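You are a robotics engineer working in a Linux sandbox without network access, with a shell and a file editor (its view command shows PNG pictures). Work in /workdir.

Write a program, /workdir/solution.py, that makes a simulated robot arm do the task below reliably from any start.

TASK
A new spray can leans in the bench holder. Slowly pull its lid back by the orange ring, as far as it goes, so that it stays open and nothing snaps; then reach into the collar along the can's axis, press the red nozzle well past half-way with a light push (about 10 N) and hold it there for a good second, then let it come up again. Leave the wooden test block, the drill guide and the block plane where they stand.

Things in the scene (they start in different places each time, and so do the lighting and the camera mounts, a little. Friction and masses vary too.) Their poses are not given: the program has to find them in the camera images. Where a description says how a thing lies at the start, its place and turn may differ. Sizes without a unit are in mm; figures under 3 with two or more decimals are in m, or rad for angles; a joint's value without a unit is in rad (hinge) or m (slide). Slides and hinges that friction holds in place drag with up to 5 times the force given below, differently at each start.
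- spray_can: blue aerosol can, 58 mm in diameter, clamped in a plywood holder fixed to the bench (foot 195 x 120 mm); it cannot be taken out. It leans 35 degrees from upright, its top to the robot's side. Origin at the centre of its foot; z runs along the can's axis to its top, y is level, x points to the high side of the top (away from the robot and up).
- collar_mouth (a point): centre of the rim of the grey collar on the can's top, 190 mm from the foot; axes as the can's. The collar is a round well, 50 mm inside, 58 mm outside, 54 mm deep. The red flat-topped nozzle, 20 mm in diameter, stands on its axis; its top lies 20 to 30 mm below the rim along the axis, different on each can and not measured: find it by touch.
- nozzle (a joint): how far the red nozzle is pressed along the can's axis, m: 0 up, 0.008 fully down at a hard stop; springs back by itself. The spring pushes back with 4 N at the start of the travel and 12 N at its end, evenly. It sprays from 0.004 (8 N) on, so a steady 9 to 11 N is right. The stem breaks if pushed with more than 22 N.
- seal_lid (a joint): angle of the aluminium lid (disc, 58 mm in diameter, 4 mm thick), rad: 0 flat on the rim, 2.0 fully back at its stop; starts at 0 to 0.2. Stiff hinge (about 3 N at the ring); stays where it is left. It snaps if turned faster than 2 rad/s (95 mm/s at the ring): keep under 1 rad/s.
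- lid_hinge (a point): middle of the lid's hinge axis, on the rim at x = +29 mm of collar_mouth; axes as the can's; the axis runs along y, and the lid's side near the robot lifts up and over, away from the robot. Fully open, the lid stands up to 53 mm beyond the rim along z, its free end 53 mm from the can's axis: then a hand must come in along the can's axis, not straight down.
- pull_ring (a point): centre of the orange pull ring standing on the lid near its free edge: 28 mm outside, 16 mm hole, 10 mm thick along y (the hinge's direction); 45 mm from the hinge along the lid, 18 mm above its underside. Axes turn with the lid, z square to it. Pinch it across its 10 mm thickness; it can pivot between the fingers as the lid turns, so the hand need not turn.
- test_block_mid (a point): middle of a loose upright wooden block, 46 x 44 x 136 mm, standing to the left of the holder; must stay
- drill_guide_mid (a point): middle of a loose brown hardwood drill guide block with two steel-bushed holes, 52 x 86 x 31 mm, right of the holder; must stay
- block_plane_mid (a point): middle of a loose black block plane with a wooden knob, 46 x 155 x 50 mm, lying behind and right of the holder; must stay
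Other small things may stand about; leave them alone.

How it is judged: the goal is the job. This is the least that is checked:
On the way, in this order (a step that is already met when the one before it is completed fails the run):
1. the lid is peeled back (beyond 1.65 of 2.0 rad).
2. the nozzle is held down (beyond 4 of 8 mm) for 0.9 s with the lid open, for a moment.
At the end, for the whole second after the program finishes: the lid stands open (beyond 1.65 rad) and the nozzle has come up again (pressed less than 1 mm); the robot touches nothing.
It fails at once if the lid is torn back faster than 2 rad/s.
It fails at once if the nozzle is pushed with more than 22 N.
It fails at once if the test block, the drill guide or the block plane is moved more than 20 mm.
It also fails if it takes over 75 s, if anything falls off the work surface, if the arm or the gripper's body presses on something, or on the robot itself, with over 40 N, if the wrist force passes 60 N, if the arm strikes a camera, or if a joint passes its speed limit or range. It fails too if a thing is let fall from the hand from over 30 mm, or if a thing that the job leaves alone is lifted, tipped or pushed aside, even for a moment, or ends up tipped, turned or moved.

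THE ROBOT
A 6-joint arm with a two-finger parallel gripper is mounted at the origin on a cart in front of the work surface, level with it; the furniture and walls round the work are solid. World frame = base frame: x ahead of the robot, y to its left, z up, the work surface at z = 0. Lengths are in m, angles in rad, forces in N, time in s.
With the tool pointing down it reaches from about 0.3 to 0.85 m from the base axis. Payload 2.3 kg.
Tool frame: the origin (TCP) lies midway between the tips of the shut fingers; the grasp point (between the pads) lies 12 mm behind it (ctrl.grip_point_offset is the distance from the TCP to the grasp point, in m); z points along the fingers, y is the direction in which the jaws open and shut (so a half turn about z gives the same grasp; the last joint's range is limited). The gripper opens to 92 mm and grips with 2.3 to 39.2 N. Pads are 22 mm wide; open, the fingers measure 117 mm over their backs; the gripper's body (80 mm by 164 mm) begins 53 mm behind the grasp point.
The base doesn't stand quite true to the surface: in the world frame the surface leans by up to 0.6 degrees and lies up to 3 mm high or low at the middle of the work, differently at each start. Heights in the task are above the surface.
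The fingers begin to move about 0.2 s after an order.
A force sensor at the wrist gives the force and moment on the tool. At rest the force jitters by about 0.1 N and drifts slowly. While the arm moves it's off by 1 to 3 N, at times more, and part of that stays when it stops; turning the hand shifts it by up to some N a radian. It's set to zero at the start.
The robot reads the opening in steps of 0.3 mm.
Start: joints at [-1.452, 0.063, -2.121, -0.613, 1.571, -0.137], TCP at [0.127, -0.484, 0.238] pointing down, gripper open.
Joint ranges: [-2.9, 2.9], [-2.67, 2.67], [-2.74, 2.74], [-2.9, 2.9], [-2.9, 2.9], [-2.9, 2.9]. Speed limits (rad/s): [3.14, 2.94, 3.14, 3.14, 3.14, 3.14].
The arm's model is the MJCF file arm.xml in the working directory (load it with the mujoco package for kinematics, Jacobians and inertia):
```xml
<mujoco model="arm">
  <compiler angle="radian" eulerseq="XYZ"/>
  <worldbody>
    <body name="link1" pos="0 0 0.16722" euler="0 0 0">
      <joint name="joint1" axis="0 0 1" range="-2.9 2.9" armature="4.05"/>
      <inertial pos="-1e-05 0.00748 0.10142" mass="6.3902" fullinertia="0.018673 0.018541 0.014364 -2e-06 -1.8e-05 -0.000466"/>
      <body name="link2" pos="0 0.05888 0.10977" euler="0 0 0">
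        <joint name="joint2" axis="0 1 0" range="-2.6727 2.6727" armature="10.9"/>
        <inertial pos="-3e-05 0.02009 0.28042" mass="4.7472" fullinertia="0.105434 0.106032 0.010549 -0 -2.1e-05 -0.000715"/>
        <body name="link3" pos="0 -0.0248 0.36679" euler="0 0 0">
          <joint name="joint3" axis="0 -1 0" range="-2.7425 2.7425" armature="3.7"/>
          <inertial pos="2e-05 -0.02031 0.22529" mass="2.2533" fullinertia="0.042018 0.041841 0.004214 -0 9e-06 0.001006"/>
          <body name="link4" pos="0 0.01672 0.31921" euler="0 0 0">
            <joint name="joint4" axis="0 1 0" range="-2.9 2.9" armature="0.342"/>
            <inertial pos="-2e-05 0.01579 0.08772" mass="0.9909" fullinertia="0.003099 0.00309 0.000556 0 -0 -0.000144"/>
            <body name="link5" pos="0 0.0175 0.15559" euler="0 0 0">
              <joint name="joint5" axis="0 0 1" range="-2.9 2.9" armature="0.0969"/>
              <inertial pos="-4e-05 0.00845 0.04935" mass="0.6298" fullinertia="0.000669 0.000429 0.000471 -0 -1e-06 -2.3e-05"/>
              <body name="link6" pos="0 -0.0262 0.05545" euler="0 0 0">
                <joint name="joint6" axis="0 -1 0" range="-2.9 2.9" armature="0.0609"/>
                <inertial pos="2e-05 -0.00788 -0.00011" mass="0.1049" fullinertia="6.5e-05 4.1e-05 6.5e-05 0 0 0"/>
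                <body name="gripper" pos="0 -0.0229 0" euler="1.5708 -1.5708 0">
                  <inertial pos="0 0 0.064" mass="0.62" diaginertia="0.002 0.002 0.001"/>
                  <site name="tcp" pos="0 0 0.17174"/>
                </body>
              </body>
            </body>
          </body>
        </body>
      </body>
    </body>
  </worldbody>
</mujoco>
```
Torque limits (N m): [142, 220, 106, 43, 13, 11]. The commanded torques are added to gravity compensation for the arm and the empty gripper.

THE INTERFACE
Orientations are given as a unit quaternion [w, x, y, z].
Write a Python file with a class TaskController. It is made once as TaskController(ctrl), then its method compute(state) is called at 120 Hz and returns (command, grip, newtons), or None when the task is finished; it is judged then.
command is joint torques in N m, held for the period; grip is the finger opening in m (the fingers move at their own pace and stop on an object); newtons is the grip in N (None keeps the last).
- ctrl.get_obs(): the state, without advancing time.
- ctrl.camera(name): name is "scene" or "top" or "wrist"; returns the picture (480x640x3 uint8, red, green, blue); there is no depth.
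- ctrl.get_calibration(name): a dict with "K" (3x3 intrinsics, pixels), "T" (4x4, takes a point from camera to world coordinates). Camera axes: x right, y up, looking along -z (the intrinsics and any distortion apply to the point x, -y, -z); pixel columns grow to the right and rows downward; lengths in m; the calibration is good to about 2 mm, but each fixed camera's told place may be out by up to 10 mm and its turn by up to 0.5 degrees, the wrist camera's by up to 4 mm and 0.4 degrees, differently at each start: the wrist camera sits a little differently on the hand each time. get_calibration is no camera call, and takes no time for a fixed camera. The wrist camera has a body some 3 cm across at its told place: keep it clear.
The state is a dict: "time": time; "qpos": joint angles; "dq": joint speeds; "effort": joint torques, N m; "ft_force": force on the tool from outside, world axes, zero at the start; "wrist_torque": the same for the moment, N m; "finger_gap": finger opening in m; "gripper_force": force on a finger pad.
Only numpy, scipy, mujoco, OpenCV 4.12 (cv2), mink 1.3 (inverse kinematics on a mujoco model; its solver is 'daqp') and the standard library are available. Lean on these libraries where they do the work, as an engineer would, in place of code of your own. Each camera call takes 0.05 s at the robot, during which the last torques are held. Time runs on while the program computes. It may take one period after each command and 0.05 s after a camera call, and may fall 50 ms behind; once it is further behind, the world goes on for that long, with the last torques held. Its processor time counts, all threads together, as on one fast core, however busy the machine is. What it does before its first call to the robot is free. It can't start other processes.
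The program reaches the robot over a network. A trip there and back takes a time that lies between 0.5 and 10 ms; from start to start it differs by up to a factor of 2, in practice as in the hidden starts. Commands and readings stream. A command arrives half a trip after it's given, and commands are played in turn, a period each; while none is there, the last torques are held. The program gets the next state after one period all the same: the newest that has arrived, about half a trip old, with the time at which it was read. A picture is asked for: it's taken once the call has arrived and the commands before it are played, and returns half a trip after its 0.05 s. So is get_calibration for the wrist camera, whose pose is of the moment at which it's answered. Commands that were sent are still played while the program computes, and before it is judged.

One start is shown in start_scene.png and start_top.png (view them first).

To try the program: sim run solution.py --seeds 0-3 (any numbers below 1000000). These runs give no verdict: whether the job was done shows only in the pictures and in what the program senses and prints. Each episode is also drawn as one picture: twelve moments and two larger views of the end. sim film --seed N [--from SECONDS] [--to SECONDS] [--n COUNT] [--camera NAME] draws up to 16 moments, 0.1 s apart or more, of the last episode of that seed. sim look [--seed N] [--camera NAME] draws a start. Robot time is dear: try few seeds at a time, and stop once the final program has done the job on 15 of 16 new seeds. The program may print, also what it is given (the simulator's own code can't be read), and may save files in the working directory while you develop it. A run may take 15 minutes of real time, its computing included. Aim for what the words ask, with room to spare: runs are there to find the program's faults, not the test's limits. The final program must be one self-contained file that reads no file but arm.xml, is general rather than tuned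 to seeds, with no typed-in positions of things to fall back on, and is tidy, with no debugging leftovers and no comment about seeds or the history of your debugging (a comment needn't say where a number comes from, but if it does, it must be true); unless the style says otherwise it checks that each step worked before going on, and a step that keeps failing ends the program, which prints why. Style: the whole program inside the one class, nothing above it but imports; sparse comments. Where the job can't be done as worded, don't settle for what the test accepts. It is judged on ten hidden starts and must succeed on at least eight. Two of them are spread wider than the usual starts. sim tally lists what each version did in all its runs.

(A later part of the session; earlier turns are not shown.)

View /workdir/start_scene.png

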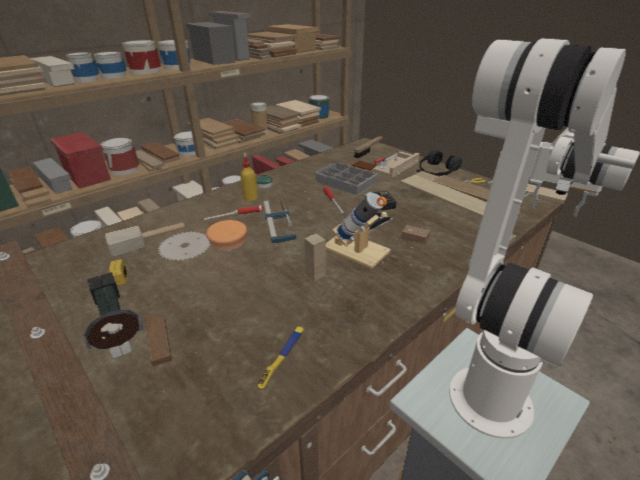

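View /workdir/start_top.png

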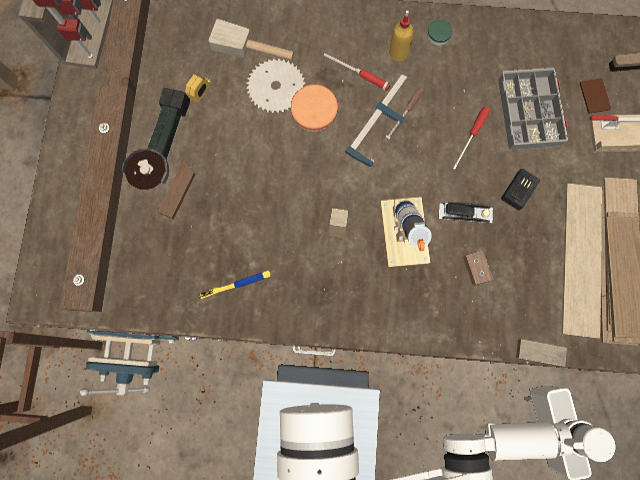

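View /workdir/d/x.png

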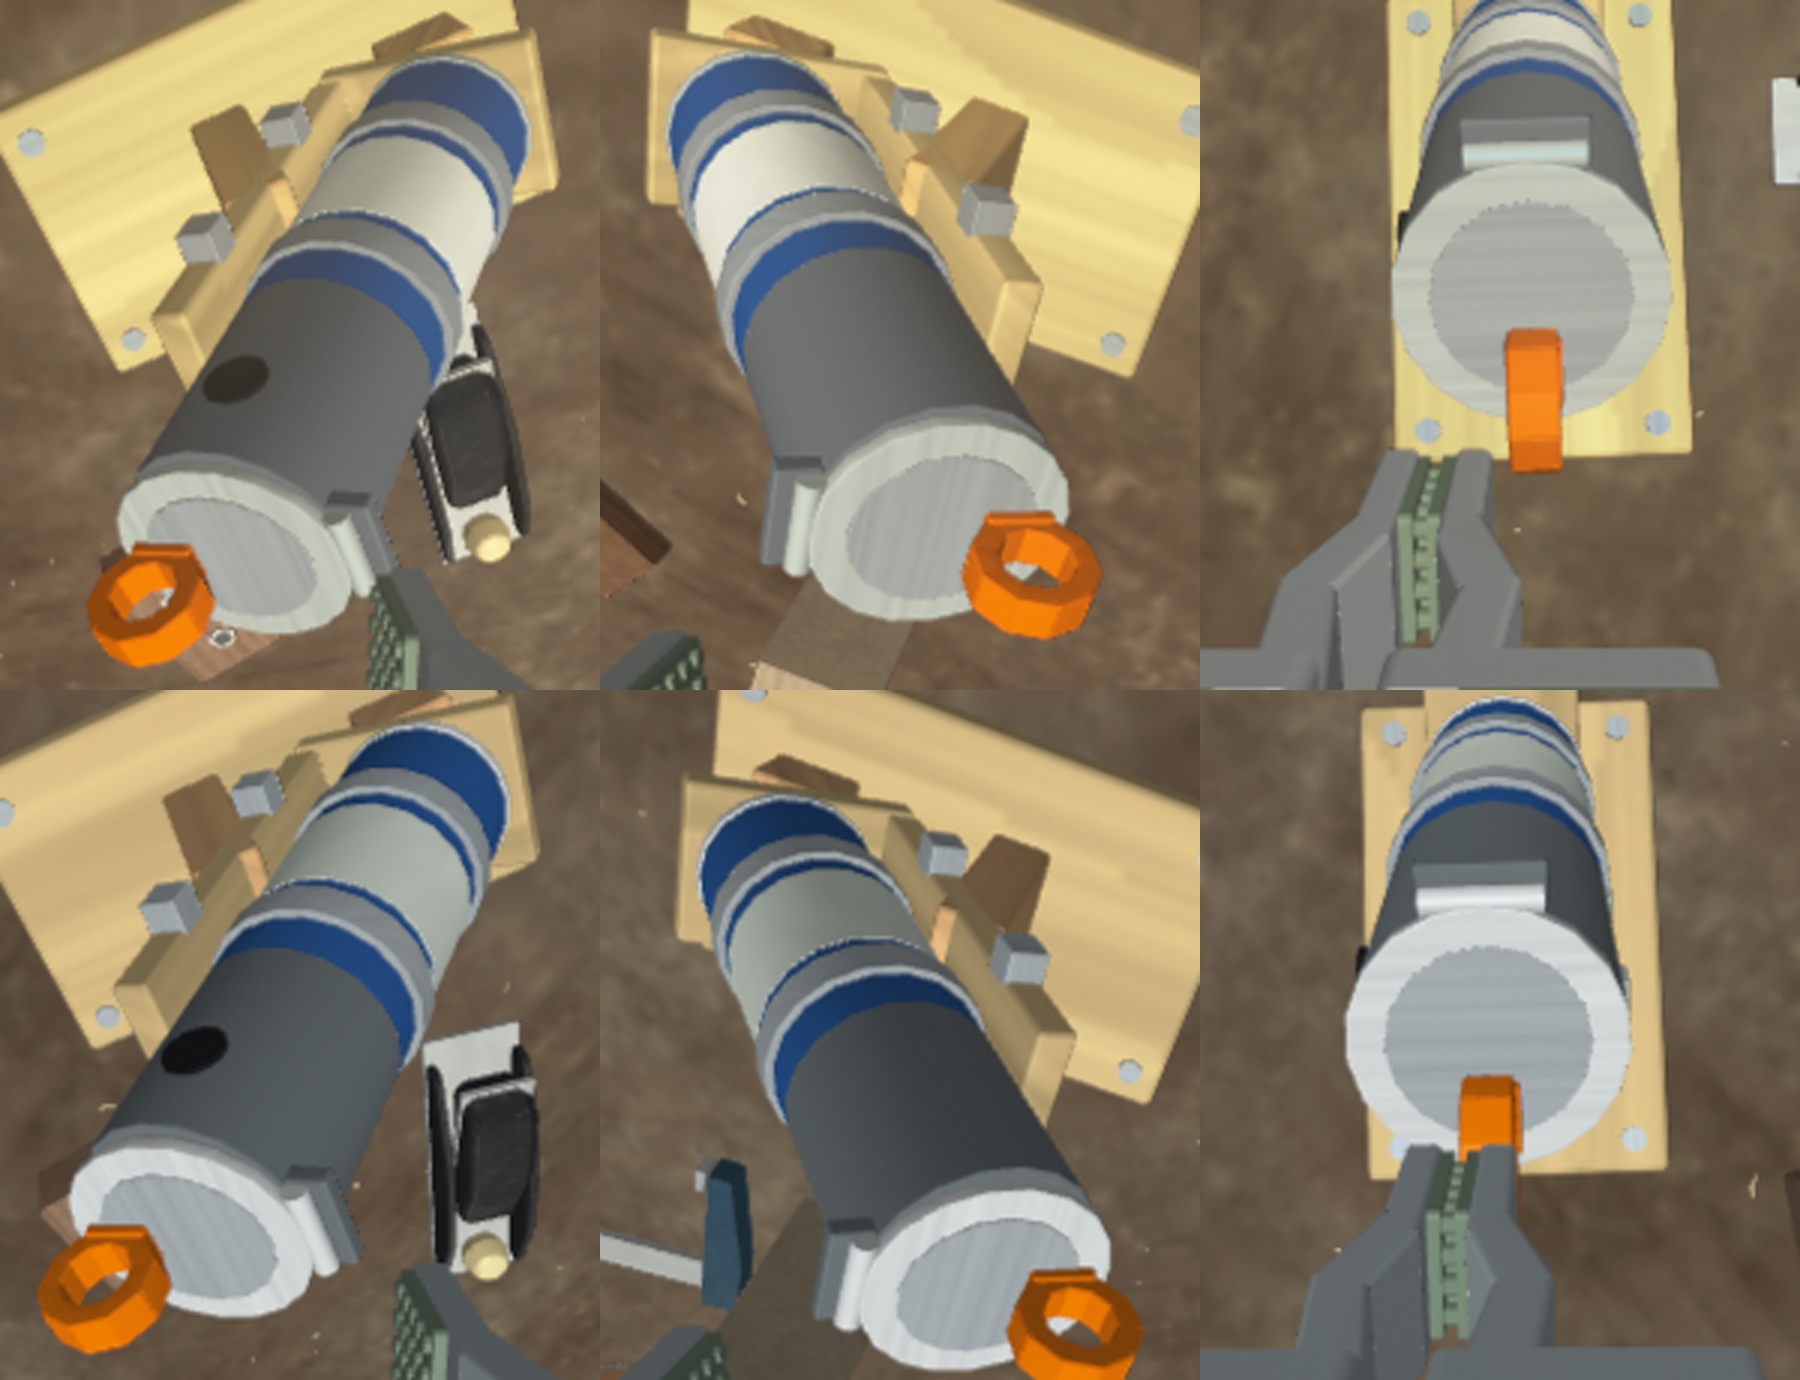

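```bash
cd /workdir; cat > solution.py <<'E'
import cv2
import mink
import mujoco
import numpy as np
from scipy.ndimage import gaussian_filter1d, map_coordinates
from scipy.optimize import least_squares
from scipy.spatial.transform import Rotation, Slerp


class TaskController:
    """Opens the spray can's lid and presses its nozzle. Steps are generators of commands."""

    class Failure(Exception):
        pass

    DT = 1 / 120
    BANDWIDTH = 20.0
    WRIST_STIFFNESS = np.array([0, 0, 0, 120, 50, 30])
    JOINT_FRICTION = np.array([1.8, 2.0, 1.5, 0.65, 0.14, 0.11])
    Q_READY = np.array([0, 0.2, -2.1, -0.8, 1.57, 0])

    # The can's frame has its origin at the collar's mouth, the lid's at the hinge.
    LEAN = np.radians(35)
    RADIUS = 0.029
    HINGE = np.array([0.029, 0, 0])
    RING = np.array([-0.045, 0, 0.018])
    ROUGH_RING_HEIGHT = 0.2
    LID_STOP = 2.0
    LID_OPEN = 1.9
    PRELOAD = 4.0
    SPRING = 1000.0
    PUSH = 10.0

    # Estimate: mouth (3), yaw, lean errors (2), lid angle, camera mount shift (3) and turn (3).
    YAW, LID = 3, 6
    PRIOR_WEIGHT = np.array([0, 0, 0, 0, 150, 150, 0, 400, 400, 400, 250, 250, 250])

    def __init__(self, ctrl):
        cv2.setNumThreads(1)
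        self.ctrl = ctrl
        self.model = mujoco.MjModel.from_xml_path("arm.xml")
        self.model.opt.gravity[:] = 0
        self.data = mujoco.MjData(self.model)
        self.config = mink.Configuration(self.model)
        self.task = mink.FrameTask("tcp", "site", position_cost=1.0, orientation_cost=0.3)
        self.state = ctrl.get_obs()
        self.q_ref = np.array(self.state["qpos"])
        self.v_ref = np.zeros(6)
        self.integral = np.zeros(6)
        self.force = np.zeros(3)
        self.grip, self.newtons = 0.09, 30.0
        self.estimate = np.zeros(13)
        self.steps = self.run()

    def compute(self, state):
        self.state = state
        self.force = 0.7 * self.force + 0.3 * np.asarray(state["ft_force"])
        try:
            return next(self.steps, None)
        except self.Failure as why:
            print("Stopped:", why)
            return None

    # ---- The job ----

    def run(self):
        yield from self.attempt(self.locate_can, 2)
        yield from self.attempt(self.open_lid, 2)
        yield from self.go_to_collar()
        try:
            yield from self.attempt(self.press_nozzle, 2)
        except self.Failure:
            yield from self.leave_collar()
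            raise
        yield from self.leave_collar()
        yield from self.check_lid()
        print("Done.")

    def attempt(self, step, tries):
        for _ in range(tries - 1):
            try:
                return (yield from step())
            except self.Failure as why:
                print("Trying again:", why)
        yield from step()

    def locate_can(self):
        if not self.estimate.any():
            self.estimate = self.find_from_top(self.picture("top"))
            yield from self.hold(0.1)
        ring = self.ring_centre(self.estimate)
        views, pixels = [], []
        for tilt, roll, spin in [(0, -0.4, 1.3), (0, 0.4, -1.3), (0.1, 0, 0), (-0.4, 0, 0)]:
            hand = self.hand(tilt, roll, spin)
            yield from self.swing(ring - hand @ [0.01, 0, 0.075], hand)
            yield from self.hold(0.25)
            views.append(self.picture("wrist"))
            pixels.append(self.ring_pixel(views[-1], ring))
        ring = least_squares(lambda p: np.ravel([self.project(v, p) for v in views])
                             - np.ravel(pixels), ring).x
        yield from self.hold(0.05)
        guess, _ = self.guess_pose(views[:3], ring, self.estimate[self.YAW], 0.25)
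        self.estimate = yield from self.fit(views, guess, list(range(13)), self.can_edges)
        print(f"Mouth at {self.estimate[:3].round(4)}, yaw {self.estimate[self.YAW]:.3f}, "
              f"lid at {self.estimate[self.LID]:.2f} rad.")

    def open_lid(self):
        start = self.estimate[self.LID]
        # The hand makes part of the lid's turn, so that the ring creeps less between the pads.
        last_tilt = next((tilt for tilt in (0.45, 0.3, 0.15) if
                          self.reachable(*self.pinch_pose(2.3, tilt + 0.15, back=0.05))), 0.0)

        def pose(angle, back=0.0):
            return self.pinch_pose(angle, -0.45 + (last_tilt + 0.45) * angle / self.LID_STOP, back)

        self.grip = 0.034
        yield from self.move(*pose(start, back=0.035))
        try:
            yield from self.move(*pose(start), speed=0.04, guard=10)
            self.grip = 0.0
            yield from self.hold(0.9)
            self.check_pinch()
            yield from self.pull(pose, start)
        except self.Failure as why:
            print("Pull cut short:", why)
        self.grip = 0.05
        yield from self.hold(0.7)
        place, hand = self.fk(self.q_ref)
        yield from self.move(place - 0.045 * hand[:, 2], hand)
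        yield from self.check_lid()

    def pull(self, pose, angle):
        """Follow the ring's arc, giving way to side loads, until the stop is felt."""
        _, axes = self.can_frame(self.estimate)
        zero = self.free_force
        give, rate, drag = np.zeros(2), 0.0, []
        at_stop = False
        while angle < self.LID_STOP + 0.25:
            radial = axes @ Rotation.from_euler("y", angle).apply(self.RING)
            radial /= np.linalg.norm(radial)
            across = np.array([radial, axes[:, 1]])
            load = self.force - zero
            resistance = -load @ np.cross(axes[:, 1], radial)
            self.check_pinch()
            if np.linalg.norm(load) > 38:
                raise self.Failure("the lid resists too much")
            if angle < 1.8 or len(drag) < 80:
                drag.append(resistance)
            else:
                excess = resistance - np.median(drag[-40:])
                at_stop = at_stop or excess > 5
                if at_stop and resistance < 0.5 * np.median(drag[-40:]) + 1:
                    return
            wanted = -0.06 if at_stop else 0.4 if angle < 1.7 else 0.15
            rate += np.clip(wanted - rate, -2 * self.DT, 0.6 * self.DT)
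            angle += rate * self.DT
            side = across @ load
            give += 0.0005 * (side - np.clip(side, -1.5, 1.5)) * self.DT
            place, hand = pose(angle)
            yield self.servo(self.ik(place + give @ across, hand, self.q_ref))

    def check_pinch(self):
        if not 0.006 < self.state["finger_gap"] < 0.014:
            raise self.Failure("the ring is not between the fingers")

    def check_lid(self):
        yield from self.hold(0.25)
        view = self.picture("wrist")
        trials = np.tile(self.estimate, (44, 1))
        trials[:, self.LID] = np.linspace(0, 2.15, len(trials))
        arc = self.project(view, np.array([self.ring_centre(t) for t in trials]), self.estimate[7:])
        blobs = self.orange_blobs(view, 150, 5000)
        misses = np.linalg.norm(arc[:, None] - blobs, axis=2).min(axis=1, initial=np.inf)
        if misses.min() > 20:
            raise self.Failure("the ring is not seen on its arc")
        self.estimate = yield from self.fit([view], trials[misses.argmin()], [self.LID], self.ring_edges)
        print(f"Lid seen at {self.estimate[self.LID]:.2f} rad.")
        if self.estimate[self.LID] < self.LID_OPEN:
            raise self.Failure("the lid is not fully open")

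    def go_to_collar(self):
        self.grip = 0.0
        yield from self.move(*self.above_collar())
        yield from self.move(*self.collar_pose(-0.012), speed=0.08, guard=10)

    def leave_collar(self):
        yield from self.move(*self.above_collar())
        self.grip = 0.05
        yield from self.move(*self.pinch_pose(self.LID_STOP, 0.0, back=0.06))

    def press_nozzle(self):
        try:
            yield from self.move(*self.collar_pose(0.014), speed=0.03, guard=6)
            yield from self.hold(0.4)
            yield from self.push(0.014)
        except self.Failure:
            yield from self.move(*self.collar_pose(-0.012), speed=0.03)
            raise
        yield from self.move(*self.collar_pose(-0.012), speed=0.03)

    def push(self, depth):
        """Feel for the nozzle, then press it, judging by both the force and the spring's travel."""
        axis = self.can_frame(self.estimate)[1][:, 2]
        zero = self.force
        touch, speed, held, log = None, 0.0, 0.0, []
        for _ in range(int(10 / self.DT)):
            load = self.force - zero
            felt = load @ axis
            reached = (self.estimate[:3] - self.fk(self.state["qpos"])[0]) @ axis
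            if np.linalg.norm(load) > 15:
                raise self.Failure("the hand met something hard in the collar")
            if reached > 0.041:
                raise self.Failure("no nozzle was felt")
            if felt < 0.7 * self.PRELOAD or touch is None:
                touch = reached
            travel = reached - touch
            push = (felt + self.PRELOAD + self.SPRING * travel) / 2
            log = log + [(felt, travel)] if abs(push - self.PUSH) < 0.7 and travel > 0.0048 else []
            if len(log) * self.DT > 1.5:
                felt, travel = np.mean(log, axis=0)
                print(f"Nozzle felt {1000 * touch:.1f} mm below the rim, "
                      f"held {1000 * travel:.1f} mm down with {felt:.1f} N.")
                return
            wanted = np.clip(2.5 * (self.PUSH - push) / self.SPRING, -0.005, 0.005)
            speed += 0.2 * (wanted - speed)
            depth += speed * self.DT
            yield self.servo(self.ik(*self.collar_pose(depth), self.q_ref))
        raise self.Failure("the nozzle did not stay pressed")

    # ---- Geometry ----

    def can_frame(self, x):
        return x[:3], Rotation.from_euler("ZYX", x[3:6] - [0, self.LEAN, 0]).as_matrix()

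    def lid_frame(self, x):
        mouth, axes = self.can_frame(x)
        return mouth + axes @ self.HINGE, axes @ cv2.Rodrigues(np.array([0, x[self.LID], 0]))[0]

    def ring_centre(self, x):
        hinge, axes = self.lid_frame(x)
        return hinge + axes @ self.RING

    def hand(self, tilt, roll=0.0, spin=0.0):
        """Tool axes with the jaws along the hinge; a positive tilt leans the wrist away."""
        turn = Rotation.from_euler("ZYX", [self.estimate[self.YAW], tilt, roll])
        return (turn * Rotation.from_euler("ZX", [spin, np.pi])).as_matrix()

    def pinch_pose(self, angle, tilt, back=0.0):
        # The tips go only 6 mm past the ring's centre, so that their corners clear the lid.
        x = self.estimate.copy()
        x[self.LID] = angle
        hand = self.hand(tilt)
        return self.ring_centre(x) + (0.006 - back) * hand[:, 2], hand

    def collar_pose(self, depth):
        # A touch to the robot's side of the axis, so that the gripper's body clears the open lid.
        mouth, axes = self.can_frame(self.estimate)
        return mouth + axes @ [-0.001, 0, -depth], self.hand(-self.LEAN - 0.025)

    def above_collar(self):
        mouth, axes = self.can_frame(self.estimate)
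        return mouth + axes @ [0.035, 0, 0.1], self.hand(-0.3)

    # ---- Vision ----

    def picture(self, name):
        rgb = self.ctrl.camera(name)
        calibration = self.ctrl.get_calibration(name)
        red, green, blue = cv2.split(rgb.astype(np.float32))
        return {"K": np.array(calibration["K"]), "T": np.array(calibration["T"]),
                "hsv": cv2.cvtColor(rgb, cv2.COLOR_RGB2HSV),
                "orange": red - green, "cool": blue - red, "pale": blue}

    @staticmethod
    def project(view, points, mount=np.zeros(6)):
        local = (points - view["T"][:3, 3]) @ view["T"][:3, :3]
        local = (local - mount[:3]) @ cv2.Rodrigues(mount[3:])[0]
        pixels = (local * [1, -1, -1]) @ view["K"].T
        return pixels[..., :2] / pixels[..., 2:]

    @staticmethod
    def sample(image, pixels):
        return map_coordinates(image, [pixels[..., 1], pixels[..., 0]], order=1, mode="nearest")

    @staticmethod
    def orange_blobs(view, least, most):
        mask = cv2.inRange(view["hsv"], (5, 135, 110), (18, 255, 255))
        mask[view["orange"] < 50] = 0
        _, _, stats, centres = cv2.connectedComponentsWithStats(mask)
        area = stats[:, cv2.CC_STAT_AREA]
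        return centres[(area > least) & (area < most)]

    def ring_pixel(self, view, expected):
        blobs = self.orange_blobs(view, 150, 3000)
        misses = np.linalg.norm(blobs - self.project(view, expected), axis=1)
        if misses.min(initial=np.inf) > 70:
            raise self.Failure("the wrist camera does not see the ring")
        return blobs[misses.argmin()]

    def find_from_top(self, view):
        best, best_score = None, 0.05
        eye, turn = view["T"][:3, 3], view["T"][:3, :3]
        for pixel in self.orange_blobs(view, 12, 160):
            ray = turn @ (np.linalg.solve(view["K"], [*pixel, 1]) * [1, -1, -1])
            ring = eye + ray * (self.ROUGH_RING_HEIGHT - eye[2]) / ray[2]
            if ring[0] > 0.3 and np.linalg.norm(ring[:2]) < 0.85:
                guess, score = self.guess_pose([view], ring, 0.0, 1.1)
                if score > best_score:
                    best, best_score = guess, score
        if best is None:
            raise self.Failure("the top camera sees no orange ring on a blue can")
        return best

    def guess_pose(self, views, ring, yaw, spread):
        """Turn the can about its ring to where its body covers the most blue."""
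        body = np.array([[self.RADIUS * np.cos(a), self.RADIUS * np.sin(a), -z]
                         for a in np.linspace(-1.2, 1.2, 9) for z in np.linspace(0.055, 0.19, 28)])
        trials = np.zeros((45, 13))
        trials[:, self.YAW] = yaw + np.linspace(-spread, spread, len(trials))
        trials[:, self.LID] = 0.1
        for x in trials:
            x[:3] = ring - self.ring_centre(x)
        points = np.array([x[:3] + body @ self.can_frame(x)[1].T for x in trials])
        scores = np.zeros(len(trials))
        for view in views:
            blue = cv2.inRange(view["hsv"], (100, 70, 30), (125, 255, 255))
            scores += self.sample(blue, self.project(view, points)).mean(axis=1) / 255
        scores = gaussian_filter1d(scores, 2)
        return trials[scores.argmax()], scores.max()

    def ring_edges(self, x, view):
        """Edges as (channel, on the lid?, points, directions in which the channel falls)."""
        hinge, axes = self.lid_frame(x)
        eye = (view["T"][:3, 3] - hinge) @ axes
        angles = np.linspace(-2.1, 2.1, 25)
        out = np.c_[np.sin(angles), 0 * angles, np.cos(angles)]
        edges = []
        for face in np.array([[0, -1, 0], [0, 1, 0]]):
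            points = self.RING + 0.014 * out + 0.005 * face
            outline = ((eye - points) @ face > 0) != (np.sum((eye - points) * out, axis=1) > 0)
            edges.append(("orange", True, points[outline], (out + face)[outline],
                          np.cross(face, out)[outline]))
        return edges

    def can_edges(self, x, view):
        mouth, axes = self.can_frame(x)
        eye = (view["T"][:3, 3] - mouth) @ axes
        facing = np.arctan2(eye[1], eye[0])
        grazing = np.arccos(min(1.0, self.RADIUS / np.hypot(*eye[:2])))
        up = np.tile([0.0, 0, 1], (16, 1))

        def radial(first, last):
            angles = np.linspace(first, last, len(up))
            return np.c_[np.cos(angles), np.sin(angles), 0 * angles]

        out = radial(facing - 0.8 * grazing, facing + 0.8 * grazing)
        collar_foot = ("cool", False, self.RADIUS * out - 0.054 * up, up, np.cross(up, out))
        edges = self.ring_edges(x, view) + [collar_foot]
        for side in (-1, 1):
            out = radial(0.6 * side, 2.4 * side)
            edges.append(("pale", True, self.RADIUS * out + 0.004 * up - self.HINGE, out, np.cross(up, out)))
            out = radial(facing + side * grazing, facing + side * grazing)
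            depths = np.r_[np.linspace(0.008, 0.06, 11), np.linspace(0.165, 0.185, 5)]
            edges.append(("cool", False, self.RADIUS * out - depths[:, None] * up, out, up))
        return edges

    def match_edges(self, x, view, edges, reach):
        """Search across each model edge for the steepest fall of its channel."""
        steps = np.arange(-reach - 2, reach + 2.1, 0.25)
        matches = []
        for channel, on_lid, points, outward, along in edges:
            origin, axes = self.lid_frame(x) if on_lid else self.can_frame(x)
            nudged = np.array([points, points + 1e-4 * outward, points + 1e-4 * along])
            pixels, outside, ahead = self.project(view, origin + nudged @ axes.T, x[7:])
            normals = (ahead - pixels)[:, ::-1] * [1, -1]
            normals[np.sum(normals * (outside - pixels), axis=1) < 0] *= -1
            normals /= np.linalg.norm(normals, axis=1, keepdims=True)
            profiles = self.sample(view[channel], pixels[:, None] + steps[:, None] * normals[:, None])
            fall = -gaussian_filter1d(profiles, 3, axis=1, order=1) / 0.25
            shift = steps[fall.argmax(axis=1)]
            found = (fall.max(axis=1) > 6) & (abs(shift) <= reach)
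            matches.append((np.full(len(points), on_lid), points, pixels + shift[:, None] * normals,
                            normals, found))
        return [np.concatenate(column) for column in zip(*matches)]

    def edge_errors(self, x, views, matches):
        (mouth, can_axes), (hinge, lid_axes) = self.can_frame(x), self.lid_frame(x)
        errors = []
        for view, (on_lid, points, pixels, normals, found) in zip(views, matches):
            world = np.where(on_lid[:, None], hinge + points @ lid_axes.T, mouth + points @ can_axes.T)
            errors.append(np.sum((self.project(view, world, x[7:]) - pixels) * normals, axis=1)[found])
        return np.concatenate(errors)

    def fit(self, views, guess, free, edges):
        x = guess.copy()

        def residuals(values):
            x[free] = values
            return np.r_[self.edge_errors(x, views, matches), 0.5 * self.PRIOR_WEIGHT * x]

        for reach in (9, 6, 3, 2):
            yield from self.hold(0.05)
            matches = [self.match_edges(x, view, edges(x, view), reach) for view in views]
            yield from self.hold(0.05)
            x[free] = least_squares(residuals, x[free], loss="soft_l1", f_scale=0.5,
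                                    x_scale="jac", max_nfev=12).x
        yield from self.hold(0.05)
        agreeing = np.sum(abs(self.edge_errors(x, views, matches)) < 1.5)
        if agreeing < 0.5 * sum(len(match[0]) for match in matches):
            raise self.Failure("the can's outline does not match the pictures")
        return x

    # ---- Motion ----

    def fk(self, q):
        self.data.qpos[:] = q
        mujoco.mj_kinematics(self.model, self.data)
        site = self.data.site("tcp")
        return site.xpos.copy(), site.xmat.reshape(3, 3).copy()

    def ik(self, place, hand, q):
        self.config.update(q)
        self.task.set_target(mink.SE3.from_rotation_and_translation(mink.SO3.from_matrix(hand), place))
        for _ in range(25):
            step = mink.solve_ik(self.config, [self.task], 1.0, "daqp", damping=1e-6, limits=[])
            size = abs(step).max()
            self.config.integrate_inplace(step, 0.3 / max(size, 0.3))
            if size < 1e-3:
                break
        if size > 1e-3 or np.any(abs(self.config.q) > self.model.jnt_range[:, 1] - 0.015):
            raise self.Failure("the pose is out of the arm's reach")
        return self.config.q

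    def reachable(self, place, hand):
        try:
            return self.ik(place, hand, self.Q_READY)[2] < -0.5
        except self.Failure:
            return False

    def servo(self, q):
        """Computed-torque PID with friction feedforward; the state is about a period old."""
        velocity = (q - self.q_ref) / self.DT
        acceleration = np.clip((velocity - self.v_ref) / self.DT, -8, 8)
        error = self.q_ref - self.v_ref * self.DT - self.state["qpos"]
        acceleration += 1.7 * self.BANDWIDTH * (self.v_ref - self.state["dq"])
        self.q_ref, self.v_ref = q, velocity
        self.data.qpos[:], self.data.qvel[:] = self.state["qpos"], velocity
        mujoco.mj_forward(self.model, self.data)
        spring, inertial = np.zeros(6), np.zeros(6)
        mujoco.mj_mulM(self.model, self.data, spring, self.BANDWIDTH ** 2 * error)
        mujoco.mj_mulM(self.model, self.data, inertial, acceleration)
        spring += self.WRIST_STIFFNESS * error
        self.integral += 4 * spring * self.DT
        friction = self.JOINT_FRICTION * np.tanh(velocity / 0.005)
        return inertial + spring + self.integral + friction + self.data.qfrc_bias, self.grip, self.newtons

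    def hold(self, seconds):
        for _ in range(round(seconds / self.DT)):
            yield self.servo(self.q_ref)

    def ease(self, seconds):
        u = np.linspace(0, 1, round(seconds / self.DT))[1:]
        return u ** 3 * (10 - 15 * u + 6 * u ** 2)

    def swing(self, place, hand):
        """Joint-space move, arched by the shoulder in proportion to the base's turn."""
        start = self.q_ref
        change = self.ik(place, hand, self.Q_READY) - start
        arch = np.array([0, -0.5 * abs(change[0]), 0, 0, 0, 0])
        for s in self.ease(0.5 + abs(change).max()):
            yield self.servo(start + s * change + s * (1 - s) * arch)

    def move(self, place, hand, speed=0.12, guard=np.inf):
        """Straight move, given up if the wrist force changes by more than the guard."""
        start, start_hand = self.fk(self.q_ref)
        ends = Rotation.from_matrix([start_hand, hand])
        turn = Slerp([0, 1], ends)
        zero = self.force
        seconds = max(np.linalg.norm(place - start) / speed, (ends[0].inv() * ends[1]).magnitude() / 0.5)
        for s in self.ease(0.4 + seconds):
            if np.linalg.norm(self.force - zero) > guard:
                raise self.Failure("the hand touched something on its way")
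            yield self.servo(self.ik(start + s * (place - start), turn(s).as_matrix(), self.q_ref))
        self.free_force = self.force
E
cat > off.py <<'E'
import numpy as np,pickle,cv2,sys,time,glob
from solution import TaskController as TC
np.set_printoptions(precision=4,suppress=True,linewidth=200)
class C:
    def get_obs(s): return {'qpos':np.zeros(6),'dq':np.zeros(6)}
    def camera(s,n): return s.v[1]
    def get_calibration(s,n): return s.v[2]
def run(g):
    mx=0
    while True:
        t0=time.time()
        try: next(g)
        except StopIteration as e: print('max chunk',mx); return e.value
        mx=max(mx,time.time()-t0)
c=C(); t=TC(c)
def pic(v): c.v=v; r=t.picture(''); r['rgb']=v[1]; return r
def draw(x,v,edges):
    m=t.match_edges(x,v,edges(x,v),2); S=2.2
    ce=t.project(v,x[:3]-t.can_frame(x)[1][:,2]*.03)-110
    im=cv2.warpAffine(v['rgb'],np.array([[S,0,-S*ce[0]],[0,S,-S*ce[1]]]),(480,480),flags=cv2.INTER_CUBIC)
    for l,p,f in zip(m[0],m[1],m[4]):
        o,a=t.lid_frame(x) if l else t.can_frame(x); u=(t.project(v,o+a@p,x[7:])-ce)*S
        cv2.circle(im,tuple((u*8).astype(int)),10,(0,255,0) if f else (255,0,0),-1,cv2.LINE_AA,3)
    e=t.edge_errors(x,[v],[m]); print('  n',len(m[0]),len(e),'rms',e.std().round(2),e.mean().round(2))
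    return im
if __name__=='__main__':
  rows=[]
  for f in sys.argv[1:]:
    V=pickle.load(open(f,'rb'))[0]
    x0=t.find_from_top(pic(V[0])); print(x0)
    vs=[pic(v) for v in V[1:5]]; ring=t.ring_centre(x0); px=[t.ring_pixel(v,ring) for v in vs]
    from scipy.optimize import least_squares
    ring=least_squares(lambda p: np.ravel([t.project(v,p) for v in vs])-np.ravel(px),ring).x
    g,s=t.guess_pose(vs[:3],ring,x0[3],.25); print(g,s)
    x=run(t.fit(vs,g,list(range(13)),t.can_edges)); print(x,t.ring_centre(x))
    for v in V[1:5]:
        p,R=t.fk(v[3]['qpos']); print((v[2]['T'][:3,3]-p)@R)
    rows.append(np.hstack([draw(x,v,t.can_edges) for v in vs]))
  cv2.imwrite('d/x.png',np.vstack(rows)[:,:,::-1])
  for i in range(5,29):
    v=pic(('',cv2.imread('pics/look_%d.png'%i)[:,:,::-1].copy(),V[0][2])); x=t.find_from_top(v); print(i-1,x[:4],t.guess_pose([v],t.ring_centre(x),0,1.1)[1].round(2),len(t.orange_blobs(v,12,160)))
E
python3 off.py d/p1*
```

View /workdir/d/x.png

```text
[0.5093 0.191  0.1897 0.3    0.     0.     0.1    0.     0.     0.     0.     0.     0.    ]
[0.5112 0.1804 0.2081 0.3227 0.     0.     0.1    0.     0.     0.     0.     0.     0.    ] 0.6247300242153284
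max chunk 0.048279762268066406
[ 0.5126  0.1778  0.2064  0.3182  0.0031  0.0029  0.0975  0.0029  0.0031  0.0023 -0.0085 -0.0017 -0.0007] [0.4896 0.1702 0.2167]
[ 0.0687  0.0158 -0.1521]
[ 0.0687  0.0158 -0.1521]
[ 0.0687  0.0158 -0.1521]
[ 0.0687  0.0158 -0.1521]
  n 112 94 rms 0.66 -0.09
  n 105 80 rms 0.32 -0.04
  n 105 77 rms 0.46 0.05
  n 114 111 rms 0.63 0.19
[ 0.5879 -0.1703  0.1897 -0.6     0.      0.      0.1     0.      0.      0.      0.      0.      0.    ]
[ 0.5774 -0.1656  0.212  -0.5659  0.      0.      0.1     0.      0.      0.      0.      0.      0.    ] 0.74637063194783
max chunk 0.05169200897216797
[ 0.5786 -0.1664  0.2083 -0.5995 -0.002   0.0066  0.1204 -0.0018  0.0037  0.002  -0.0081 -0.0063 -0.0032] [ 0.5583 -0.1527  0.2195]
[ 0.0687  0.0158 -0.1521]
[ 0.0687  0.0158 -0.1521]
[ 0.0687  0.0158 -0.1521]
[ 0.0687  0.0158 -0.1521]
  n 105 85 rms 0.37 0.18
  n 105 84 rms 0.33 -0.08
  n 105 82 rms 0.36 -0.04
  n 105 96 rms 0.73 0.22
4 [ 0.5932  0.0388  0.1897 -0.05  ] 0.16 1
5 [ 0.4972  0.124   0.1897 -0.15  ] 0.18 1
6 [ 0.5847  0.0048  0.1897 -0.2   ] 0.12 1
7 [ 0.6481  0.0576  0.1897 -0.5   ] 0.18 1
8 [0.535  0.1085 0.1897 0.    ] 0.12 1
9 [ 0.532  -0.1713  0.1897 -0.2   ] 0.16 1
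10 [0.5631 0.0692 0.1897 0.05  ] 0.12 2
11 [ 0.5499  0.1359  0.1897 -0.25  ] 0.18 1
12 [ 0.4835  0.1968  0.1897 -0.05  ] 0.16 1
13 [ 0.6314  0.0608  0.1897 -0.2   ] 0.09 1
14 [ 0.5489 -0.0547  0.1897  0.35  ] 0.14 2
15 [ 0.5962  0.2252  0.1897 -0.15  ] 0.15 3
16 [0.5412 0.0977 0.1897 0.    ] 0.17 5
17 [ 0.5555 -0.1692  0.1897 -0.2   ] 0.1 1
18 [ 0.6165 -0.0135  0.1897 -0.45  ] 0.12 1
19 [ 0.5812  0.1478  0.1897 -0.2   ] 0.14 1
20 [0.4675 0.0048 0.1897 0.05  ] 0.16 1
21 [ 0.5538  0.0539  0.1897 -0.25  ] 0.16 1
22 [ 0.4558 -0.0779  0.1897  0.1   ] 0.15 2
23 [0.6002 0.1698 0.1897 0.1   ] 0.14 2
24 [0.5098 0.0066 0.1897 0.    ] 0.16 5
25 [ 0.5636 -0.1499  0.1897 -0.15  ] 0.13 1
26 [0.6244 0.0195 0.1897 0.45  ] 0.11 12
27 [0.5967 0.013  0.1897 0.1   ] 0.16 3
```

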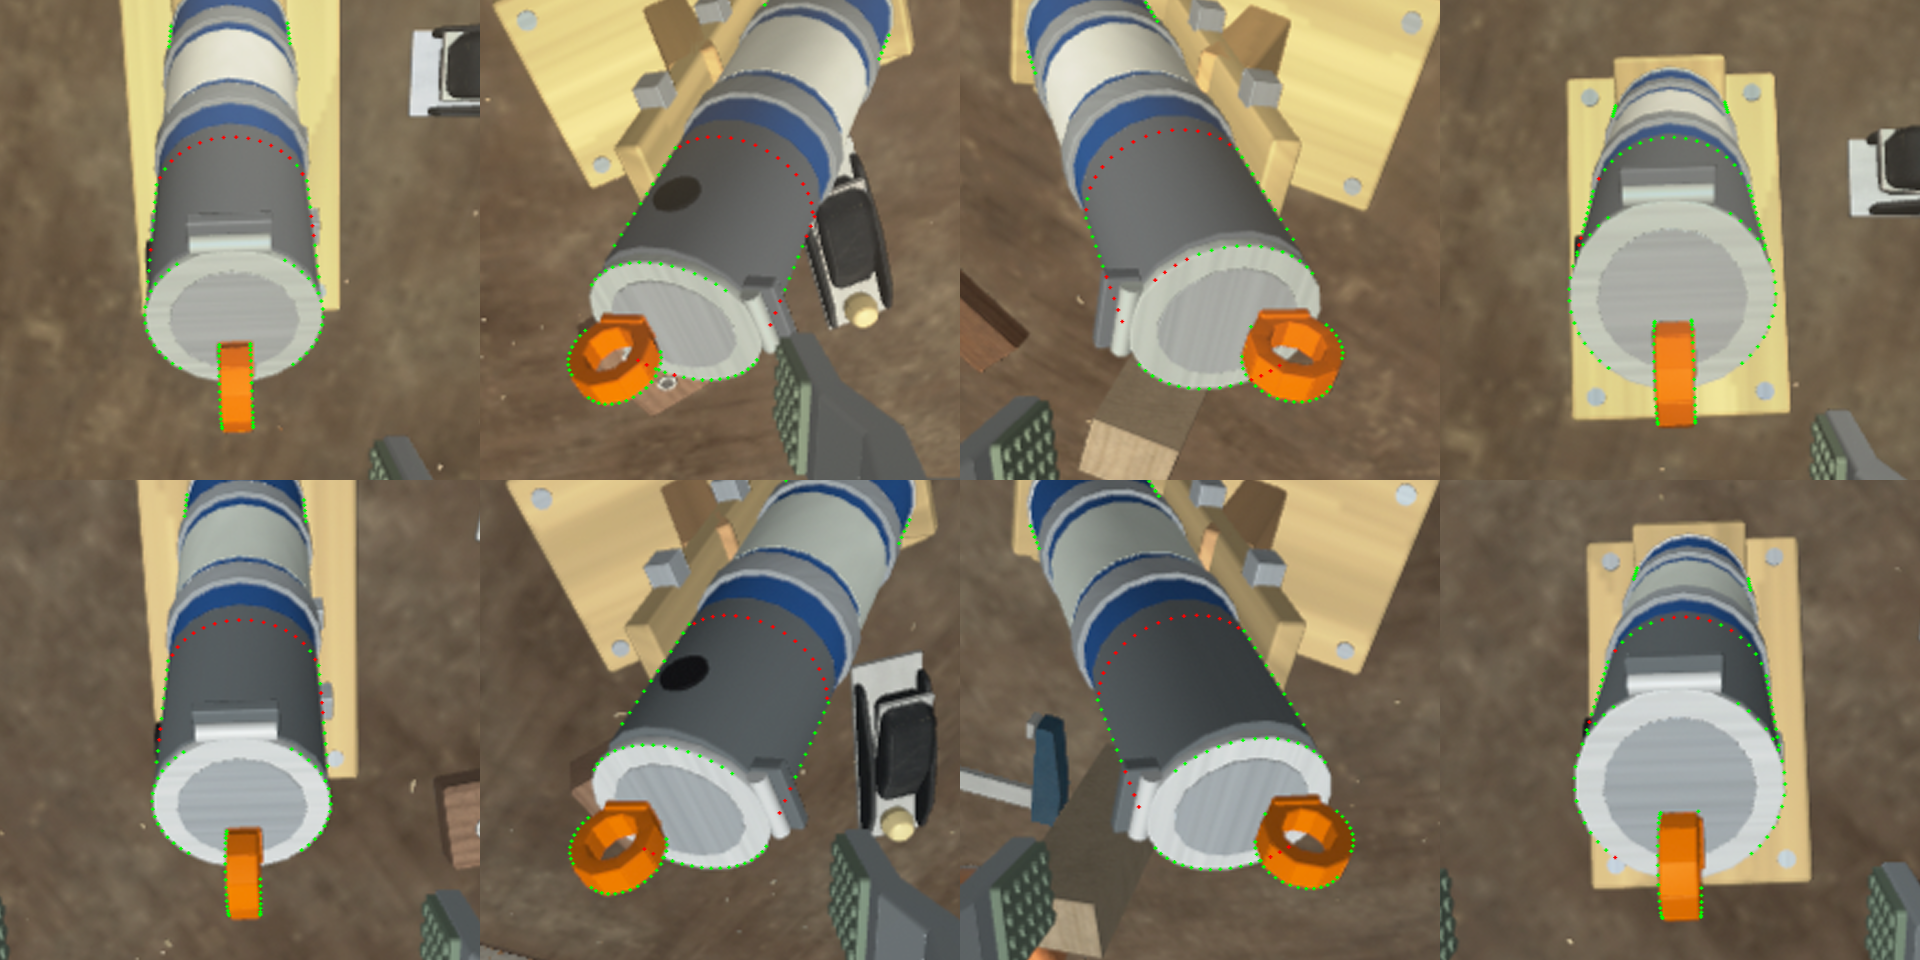

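```bash
cd /workdir; sed -i 's/ROUGH_RING_HEIGHT = 0.2$/ROUGH_RING_HEIGHT = 0.22/' solution.py; cp solution.py s0.py; for L in 0.058 0.059 0.061 0.062 0.06; do sed "s/0.054 \* up/$L * up/" s0.py > solution.py; rm -rf __pycache__; echo L=$L; python3 off.py d/p1* | grep -E "rms|\] \["; done
python3 -c "
import cv2,numpy as np
for i in range(5,29):
    h=cv2.cvtColor(cv2.imread('pics/look_%d.png'%i),cv2.COLOR_BGR2HSV); c=h[160:300,200:450]; m=cv2.inRange(c,(5,135,150),(18,255,255))>0
    print(i-1,np.median(h[...,1]),np.percentile(c[...,1],[50,98]),m.sum(),np.percentile(c[m],[10,50,90],axis=0).T.round().tolist())
"
```

```text
L=0.058
[ 0.5131  0.1778  0.205   0.3194  0.0033  0.0016  0.1076  0.0027  0.0046  0.0008 -0.0127 -0.0034  0.0008] [0.4901 0.1702 0.2158]
  n 114 106 rms 0.76 0.09
  n 105 83 rms 0.42 0.08
  n 105 89 rms 0.79 0.15
  n 114 111 rms 0.54 0.09
[ 0.5787 -0.1665  0.2079 -0.6    -0.0024  0.0066  0.1243 -0.0019  0.0044  0.0014 -0.0104 -0.0069 -0.0031] [ 0.5584 -0.1528  0.2193]
  n 105 91 rms 0.49 0.26
  n 105 85 rms 0.38 -0.0
  n 105 85 rms 0.44 0.08
  n 105 103 rms 0.63 0.17
L=0.059
[ 0.5132  0.1779  0.2045  0.3204  0.0033  0.001   0.1079  0.0026  0.0048  0.0002 -0.0125 -0.0038  0.0012] [0.4902 0.1702 0.2153]
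  n 114 110 rms 0.72 0.1
  n 105 84 rms 0.44 0.13
  n 105 96 rms 0.8 0.23
  n 114 111 rms 0.55 0.07
[ 0.5788 -0.1665  0.2075 -0.5992 -0.003   0.006   0.1273 -0.0019  0.0048  0.0011 -0.0117 -0.0068 -0.0033] [ 0.5585 -0.1529  0.219 ]
  n 105 95 rms 0.54 0.33
  n 105 87 rms 0.42 0.04
  n 105 88 rms 0.5 0.12
  n 105 103 rms 0.62 0.12
L=0.061
[ 0.5132  0.1781  0.2044  0.3179  0.0034  0.0044  0.1069  0.0028  0.0043  0.0002 -0.0096 -0.0019  0.0011] [0.4901 0.1704 0.2151]
  n 114 110 rms 0.61 -0.02
  n 105 96 rms 0.62 0.26
  n 105 95 rms 0.61 0.12
  n 114 112 rms 0.59 -0.03
[ 0.579  -0.1666  0.2065 -0.5995 -0.0027  0.0072  0.1307 -0.002   0.0054  0.0001 -0.0121 -0.0067 -0.0023] [ 0.5587 -0.1529  0.2183]
  n 105 101 rms 0.43 0.25
  n 105 100 rms 0.63 0.24
  n 105 98 rms 0.53 0.22
  n 105 103 rms 0.66 0.05
L=0.062
[ 0.513   0.1781  0.2047  0.318   0.0043  0.0041  0.1011  0.0028  0.0038  0.0006 -0.0074 -0.0017  0.0003] [0.49   0.1704 0.2152]
  n 114 110 rms 0.58 -0.09
  n 105 97 rms 0.49 0.15
  n 105 93 rms 0.49 0.09
  n 114 112 rms 0.59 -0.09
[ 0.579  -0.1666  0.2067 -0.6001 -0.0018  0.0077  0.127  -0.0018  0.0048  0.0003 -0.0092 -0.006  -0.0029] [ 0.5587 -0.1529  0.2182]
  n 105 100 rms 0.34 0.19
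  n 105 100 rms 0.49 0.15
  n 105 98 rms 0.45 0.15
  n 105 102 rms 0.63 0.0
L=0.06
[ 0.5132  0.1779  0.2044  0.3183  0.0038  0.0025  0.1065  0.0026  0.0047  0.0002 -0.0115 -0.0033  0.0006] [0.4902 0.1703 0.2152]
  n 114 110 rms 0.65 0.03
  n 105 87 rms 0.49 0.14
  n 105 96 rms 0.71 0.15
  n 114 111 rms 0.56 0.03
[ 0.5789 -0.1667  0.2068 -0.5989 -0.0034  0.0048  0.1318 -0.0022  0.0053  0.0004 -0.0128 -0.0079 -0.0033] [ 0.5586 -0.1529  0.2186]
  n 105 101 rms 0.5 0.35
  n 105 90 rms 0.45 0.1
  n 105 97 rms 0.66 0.26
  n 105 103 rms 0.65 0.1
4 68.0 [71. 86.] 37 [[11.0, 12.0, 17.0], [152.0, 176.0, 186.0], [217.0, 240.0, 248.0]]
5 64.0 [67. 84.] 42 [[9.0, 12.0, 17.0], [150.0, 174.0, 190.0], [189.0, 242.0, 249.0]]
6 66.0 [70. 85.] 46 [[10.0, 13.0, 16.0], [154.0, 167.0, 178.0], [176.0, 228.0, 239.0]]
7 70.0 [74. 91.] 36 [[11.0, 14.0, 16.0], [161.0, 172.0, 186.0], [192.0, 243.0, 250.0]]
8 68.0 [70. 88.] 38 [[10.0, 11.0, 16.0], [157.0, 182.0, 193.0], [178.0, 240.0, 250.0]]
9 66.0 [70. 89.] 39 [[10.0, 12.0, 16.0], [150.0, 173.0, 186.0], [185.0, 230.0, 248.0]]
10 79.0 [82. 94.] 46 [[10.0, 11.0, 14.0], [146.0, 171.0, 179.0], [210.0, 240.0, 254.0]]
11 72.0 [76. 90.] 46 [[10.0, 11.0, 12.0], [171.0, 180.0, 190.0], [164.0, 228.0, 244.0]]
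12 70.0 [74. 88.] 48 [[11.0, 12.0, 16.0], [157.0, 178.0, 187.0], [179.0, 236.0, 249.0]]
13 67.0 [71. 87.] 49 [[10.0, 12.0, 16.0], [155.0, 167.0, 183.0], [190.0, 230.0, 249.0]]
14 79.0 [82. 95.] 42 [[10.0, 12.0, 17.0], [142.0, 178.0, 186.0], [185.0, 236.0, 255.0]]
15 66.0 [70. 85.] 51 [[9.0, 13.0, 16.0], [148.0, 169.0, 176.0], [182.0, 235.0, 247.0]]
16 66.0 [70. 82.] 41 [[10.0, 13.0, 15.0], [158.0, 168.0, 188.0], [188.0, 246.0, 255.0]]
17 69.0 [72. 92.] 45 [[9.0, 10.0, 12.0], [161.0, 174.0, 182.0], [184.0, 223.0, 237.0]]
18 79.0 [83. 99.] 45 [[10.0, 11.0, 15.0], [150.0, 177.0, 189.0], [183.0, 235.0, 254.0]]
19 65.0 [68. 82.] 48 [[10.0, 11.0, 14.0], [155.0, 170.0, 178.0], [162.0, 224.0, 247.0]]
20 74.0 [78. 91.] 45 [[11.0, 12.0, 12.0], [166.0, 180.0, 187.0], [161.0, 220.0, 240.0]]
21 69.0 [72. 86.] 48 [[10.0, 13.0, 15.0], [158.0, 169.0, 179.0], [185.0, 230.0, 241.0]]
22 66.0 [69. 84.] 44 [[10.0, 14.0, 18.0], [156.0, 174.0, 186.0], [202.0, 234.0, 245.0]]
23 85.0 [ 88. 101.] 42 [[9.0, 11.0, 12.0], [164.0, 178.0, 192.0], [186.0, 238.0, 249.0]]
24 68.0 [72. 85.] 29 [[11.0, 13.0, 18.0], [153.0, 164.0, 180.0], [223.0, 246.0, 250.0]]
25 66.0 [70. 84.] 44 [[9.0, 11.0, 13.0], [164.0, 172.0, 179.0], [157.0, 216.0, 236.0]]
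26 71.0 [74. 89.] 31 [[10.0, 14.0, 17.0], [158.0, 167.0, 178.0], [178.0, 250.0, 255.0]]
27 66.0 [70. 85.] 42 [[10.0, 11.0, 13.0], [161.0, 180.0, 196.0], [167.0, 234.0, 250.0]]
```

```bash
cd /workdir; for L in 0.063 0.064 0.065 0.066; do sed "s/0.054 \* up/$L * up/" s0.py > solution.py; rm -rf __pycache__; echo L=$L; python3 off.py d/p1* | grep -E "rms|\] \[" | tr -d '\n' | sed 's/\[ 0\.5[0-9]* *-*0\.1[0-9]* *-*0\.[356]/\n&/g'; echo; done
python3 -c "
import cv2,numpy as np,pickle,glob
for f in glob.glob('d/p1*'):
  for v in pickle.load(open(f,'rb'))[0][1:5]:
    h=cv2.cvtColor(v[1],cv2.COLOR_RGB2HSV); c=h[200:330,250:350]; m=cv2.inRange(c,(5,135,110),(18,255,255))>0
    print(np.median(h[:300,:,1]),m.sum(),np.percentile(c[m],[10,50,90],axis=0).T.round().tolist())
"
```

```text
L=0.063
[ 0.5129  0.178   0.205   0.3178  0.0052  0.0034  0.0944  0.0028  0.0031  0.001  -0.0047 -0.0018 -0.0007] [0.4899 0.1704 0.2152]  n 112 108 rms 0.58 -0.16  n 105 97 rms 0.4 0.08  n 105 92 rms 0.42 0.02  n 114 111 rms 0.57 -0.14[ 0.5789 -0.1665  0.2068 -0.5993 -0.0006  0.0077  0.1221 -0.0018  0.0041  0.0005 -0.0061 -0.006  -0.0027] [ 0.5586 -0.1529  0.2182]  n 105 100 rms 0.33 0.12  n 105 100 rms 0.38 0.05  n 105 98 rms 0.36 0.08  n 105 102 rms 0.64 -0.06
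L=0.064
[ 0.5128  0.178   0.2054  0.3159  0.0063  0.0038  0.0895  0.0028  0.0022  0.0015 -0.0013 -0.002  -0.0015] [0.4898 0.1704 0.2154]  n 112 106 rms 0.59 -0.21  n 105 96 rms 0.34 -0.0  n 105 92 rms 0.42 -0.06  n 114 111 rms 0.59 -0.2[ 0.5788 -0.1665  0.2071 -0.5982  0.0007  0.0076  0.1151 -0.0018  0.0034  0.001  -0.0029 -0.006  -0.0023] [ 0.5586 -0.1529  0.2182]  n 105 99 rms 0.35 0.04  n 105 100 rms 0.34 -0.03  n 105 98 rms 0.36 -0.03  n 105 101 rms 0.64 -0.11
L=0.065
[ 0.5126  0.1779  0.2058  0.3145  0.0075  0.004   0.0829  0.0027  0.0015  0.0021  0.0018 -0.0022 -0.0022] [0.4897 0.1704 0.2155]  n 112 106 rms 0.61 -0.29  n 105 96 rms 0.36 -0.09  n 105 94 rms 0.47 -0.15  n 114 112 rms 0.62 -0.28[ 0.5787 -0.1664  0.2075 -0.5987  0.0021  0.0078  0.1096 -0.0018  0.0025  0.0016  0.0008 -0.0062 -0.0028] [ 0.5585 -0.1528  0.2183]  n 105 99 rms 0.39 -0.03  n 105 100 rms 0.36 -0.12  n 105 98 rms 0.38 -0.1  n 105 101 rms 0.68 -0.21
L=0.066
[ 0.5125  0.1779  0.2062  0.3131  0.0104  0.0059  0.0764  0.0025  0.0006  0.0025  0.0055 -0.0031 -0.001 ] [0.4897 0.1704 0.2157]  n 112 105 rms 0.61 -0.32  n 105 95 rms 0.38 -0.15  n 105 93 rms 0.5 -0.21  n 114 109 rms 0.62 -0.25[ 0.5786 -0.1663  0.2079 -0.5986  0.0046  0.0079  0.1013 -0.0019  0.0016  0.002   0.0047 -0.0066 -0.0027] [ 0.5585 -0.1528  0.2184]  n 105 99 rms 0.5 -0.1  n 105 99 rms 0.41 -0.18  n 105 98 rms 0.46 -0.18  n 105 98 rms 0.7 -0.2
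78.0 668 [[13.0, 15.0, 16.0], [200.0, 244.0, 254.0], [151.0, 223.0, 243.0]]
79.0 1348 [[14.0, 14.0, 16.0], [225.0, 244.0, 255.0], [141.0, 171.0, 238.0]]
79.0 1359 [[14.0, 14.0, 16.0], [230.0, 242.0, 255.0], [124.0, 169.0, 238.0]]
78.0 964 [[14.0, 15.0, 16.0], [220.0, 245.0, 254.0], [163.0, 225.0, 244.0]]
89.0 645 [[12.0, 14.0, 16.0], [182.0, 224.0, 239.0], [171.0, 235.0, 250.0]]
94.0 1249 [[12.0, 13.0, 16.0], [207.0, 232.0, 252.0], [142.0, 196.0, 247.0]]
94.0 1444 [[12.0, 13.0, 15.0], [211.0, 228.0, 248.0], [163.0, 208.0, 245.0]]
87.0 874 [[12.0, 14.0, 15.0], [200.0, 224.0, 231.0], [194.0, 237.0, 247.0]]
```

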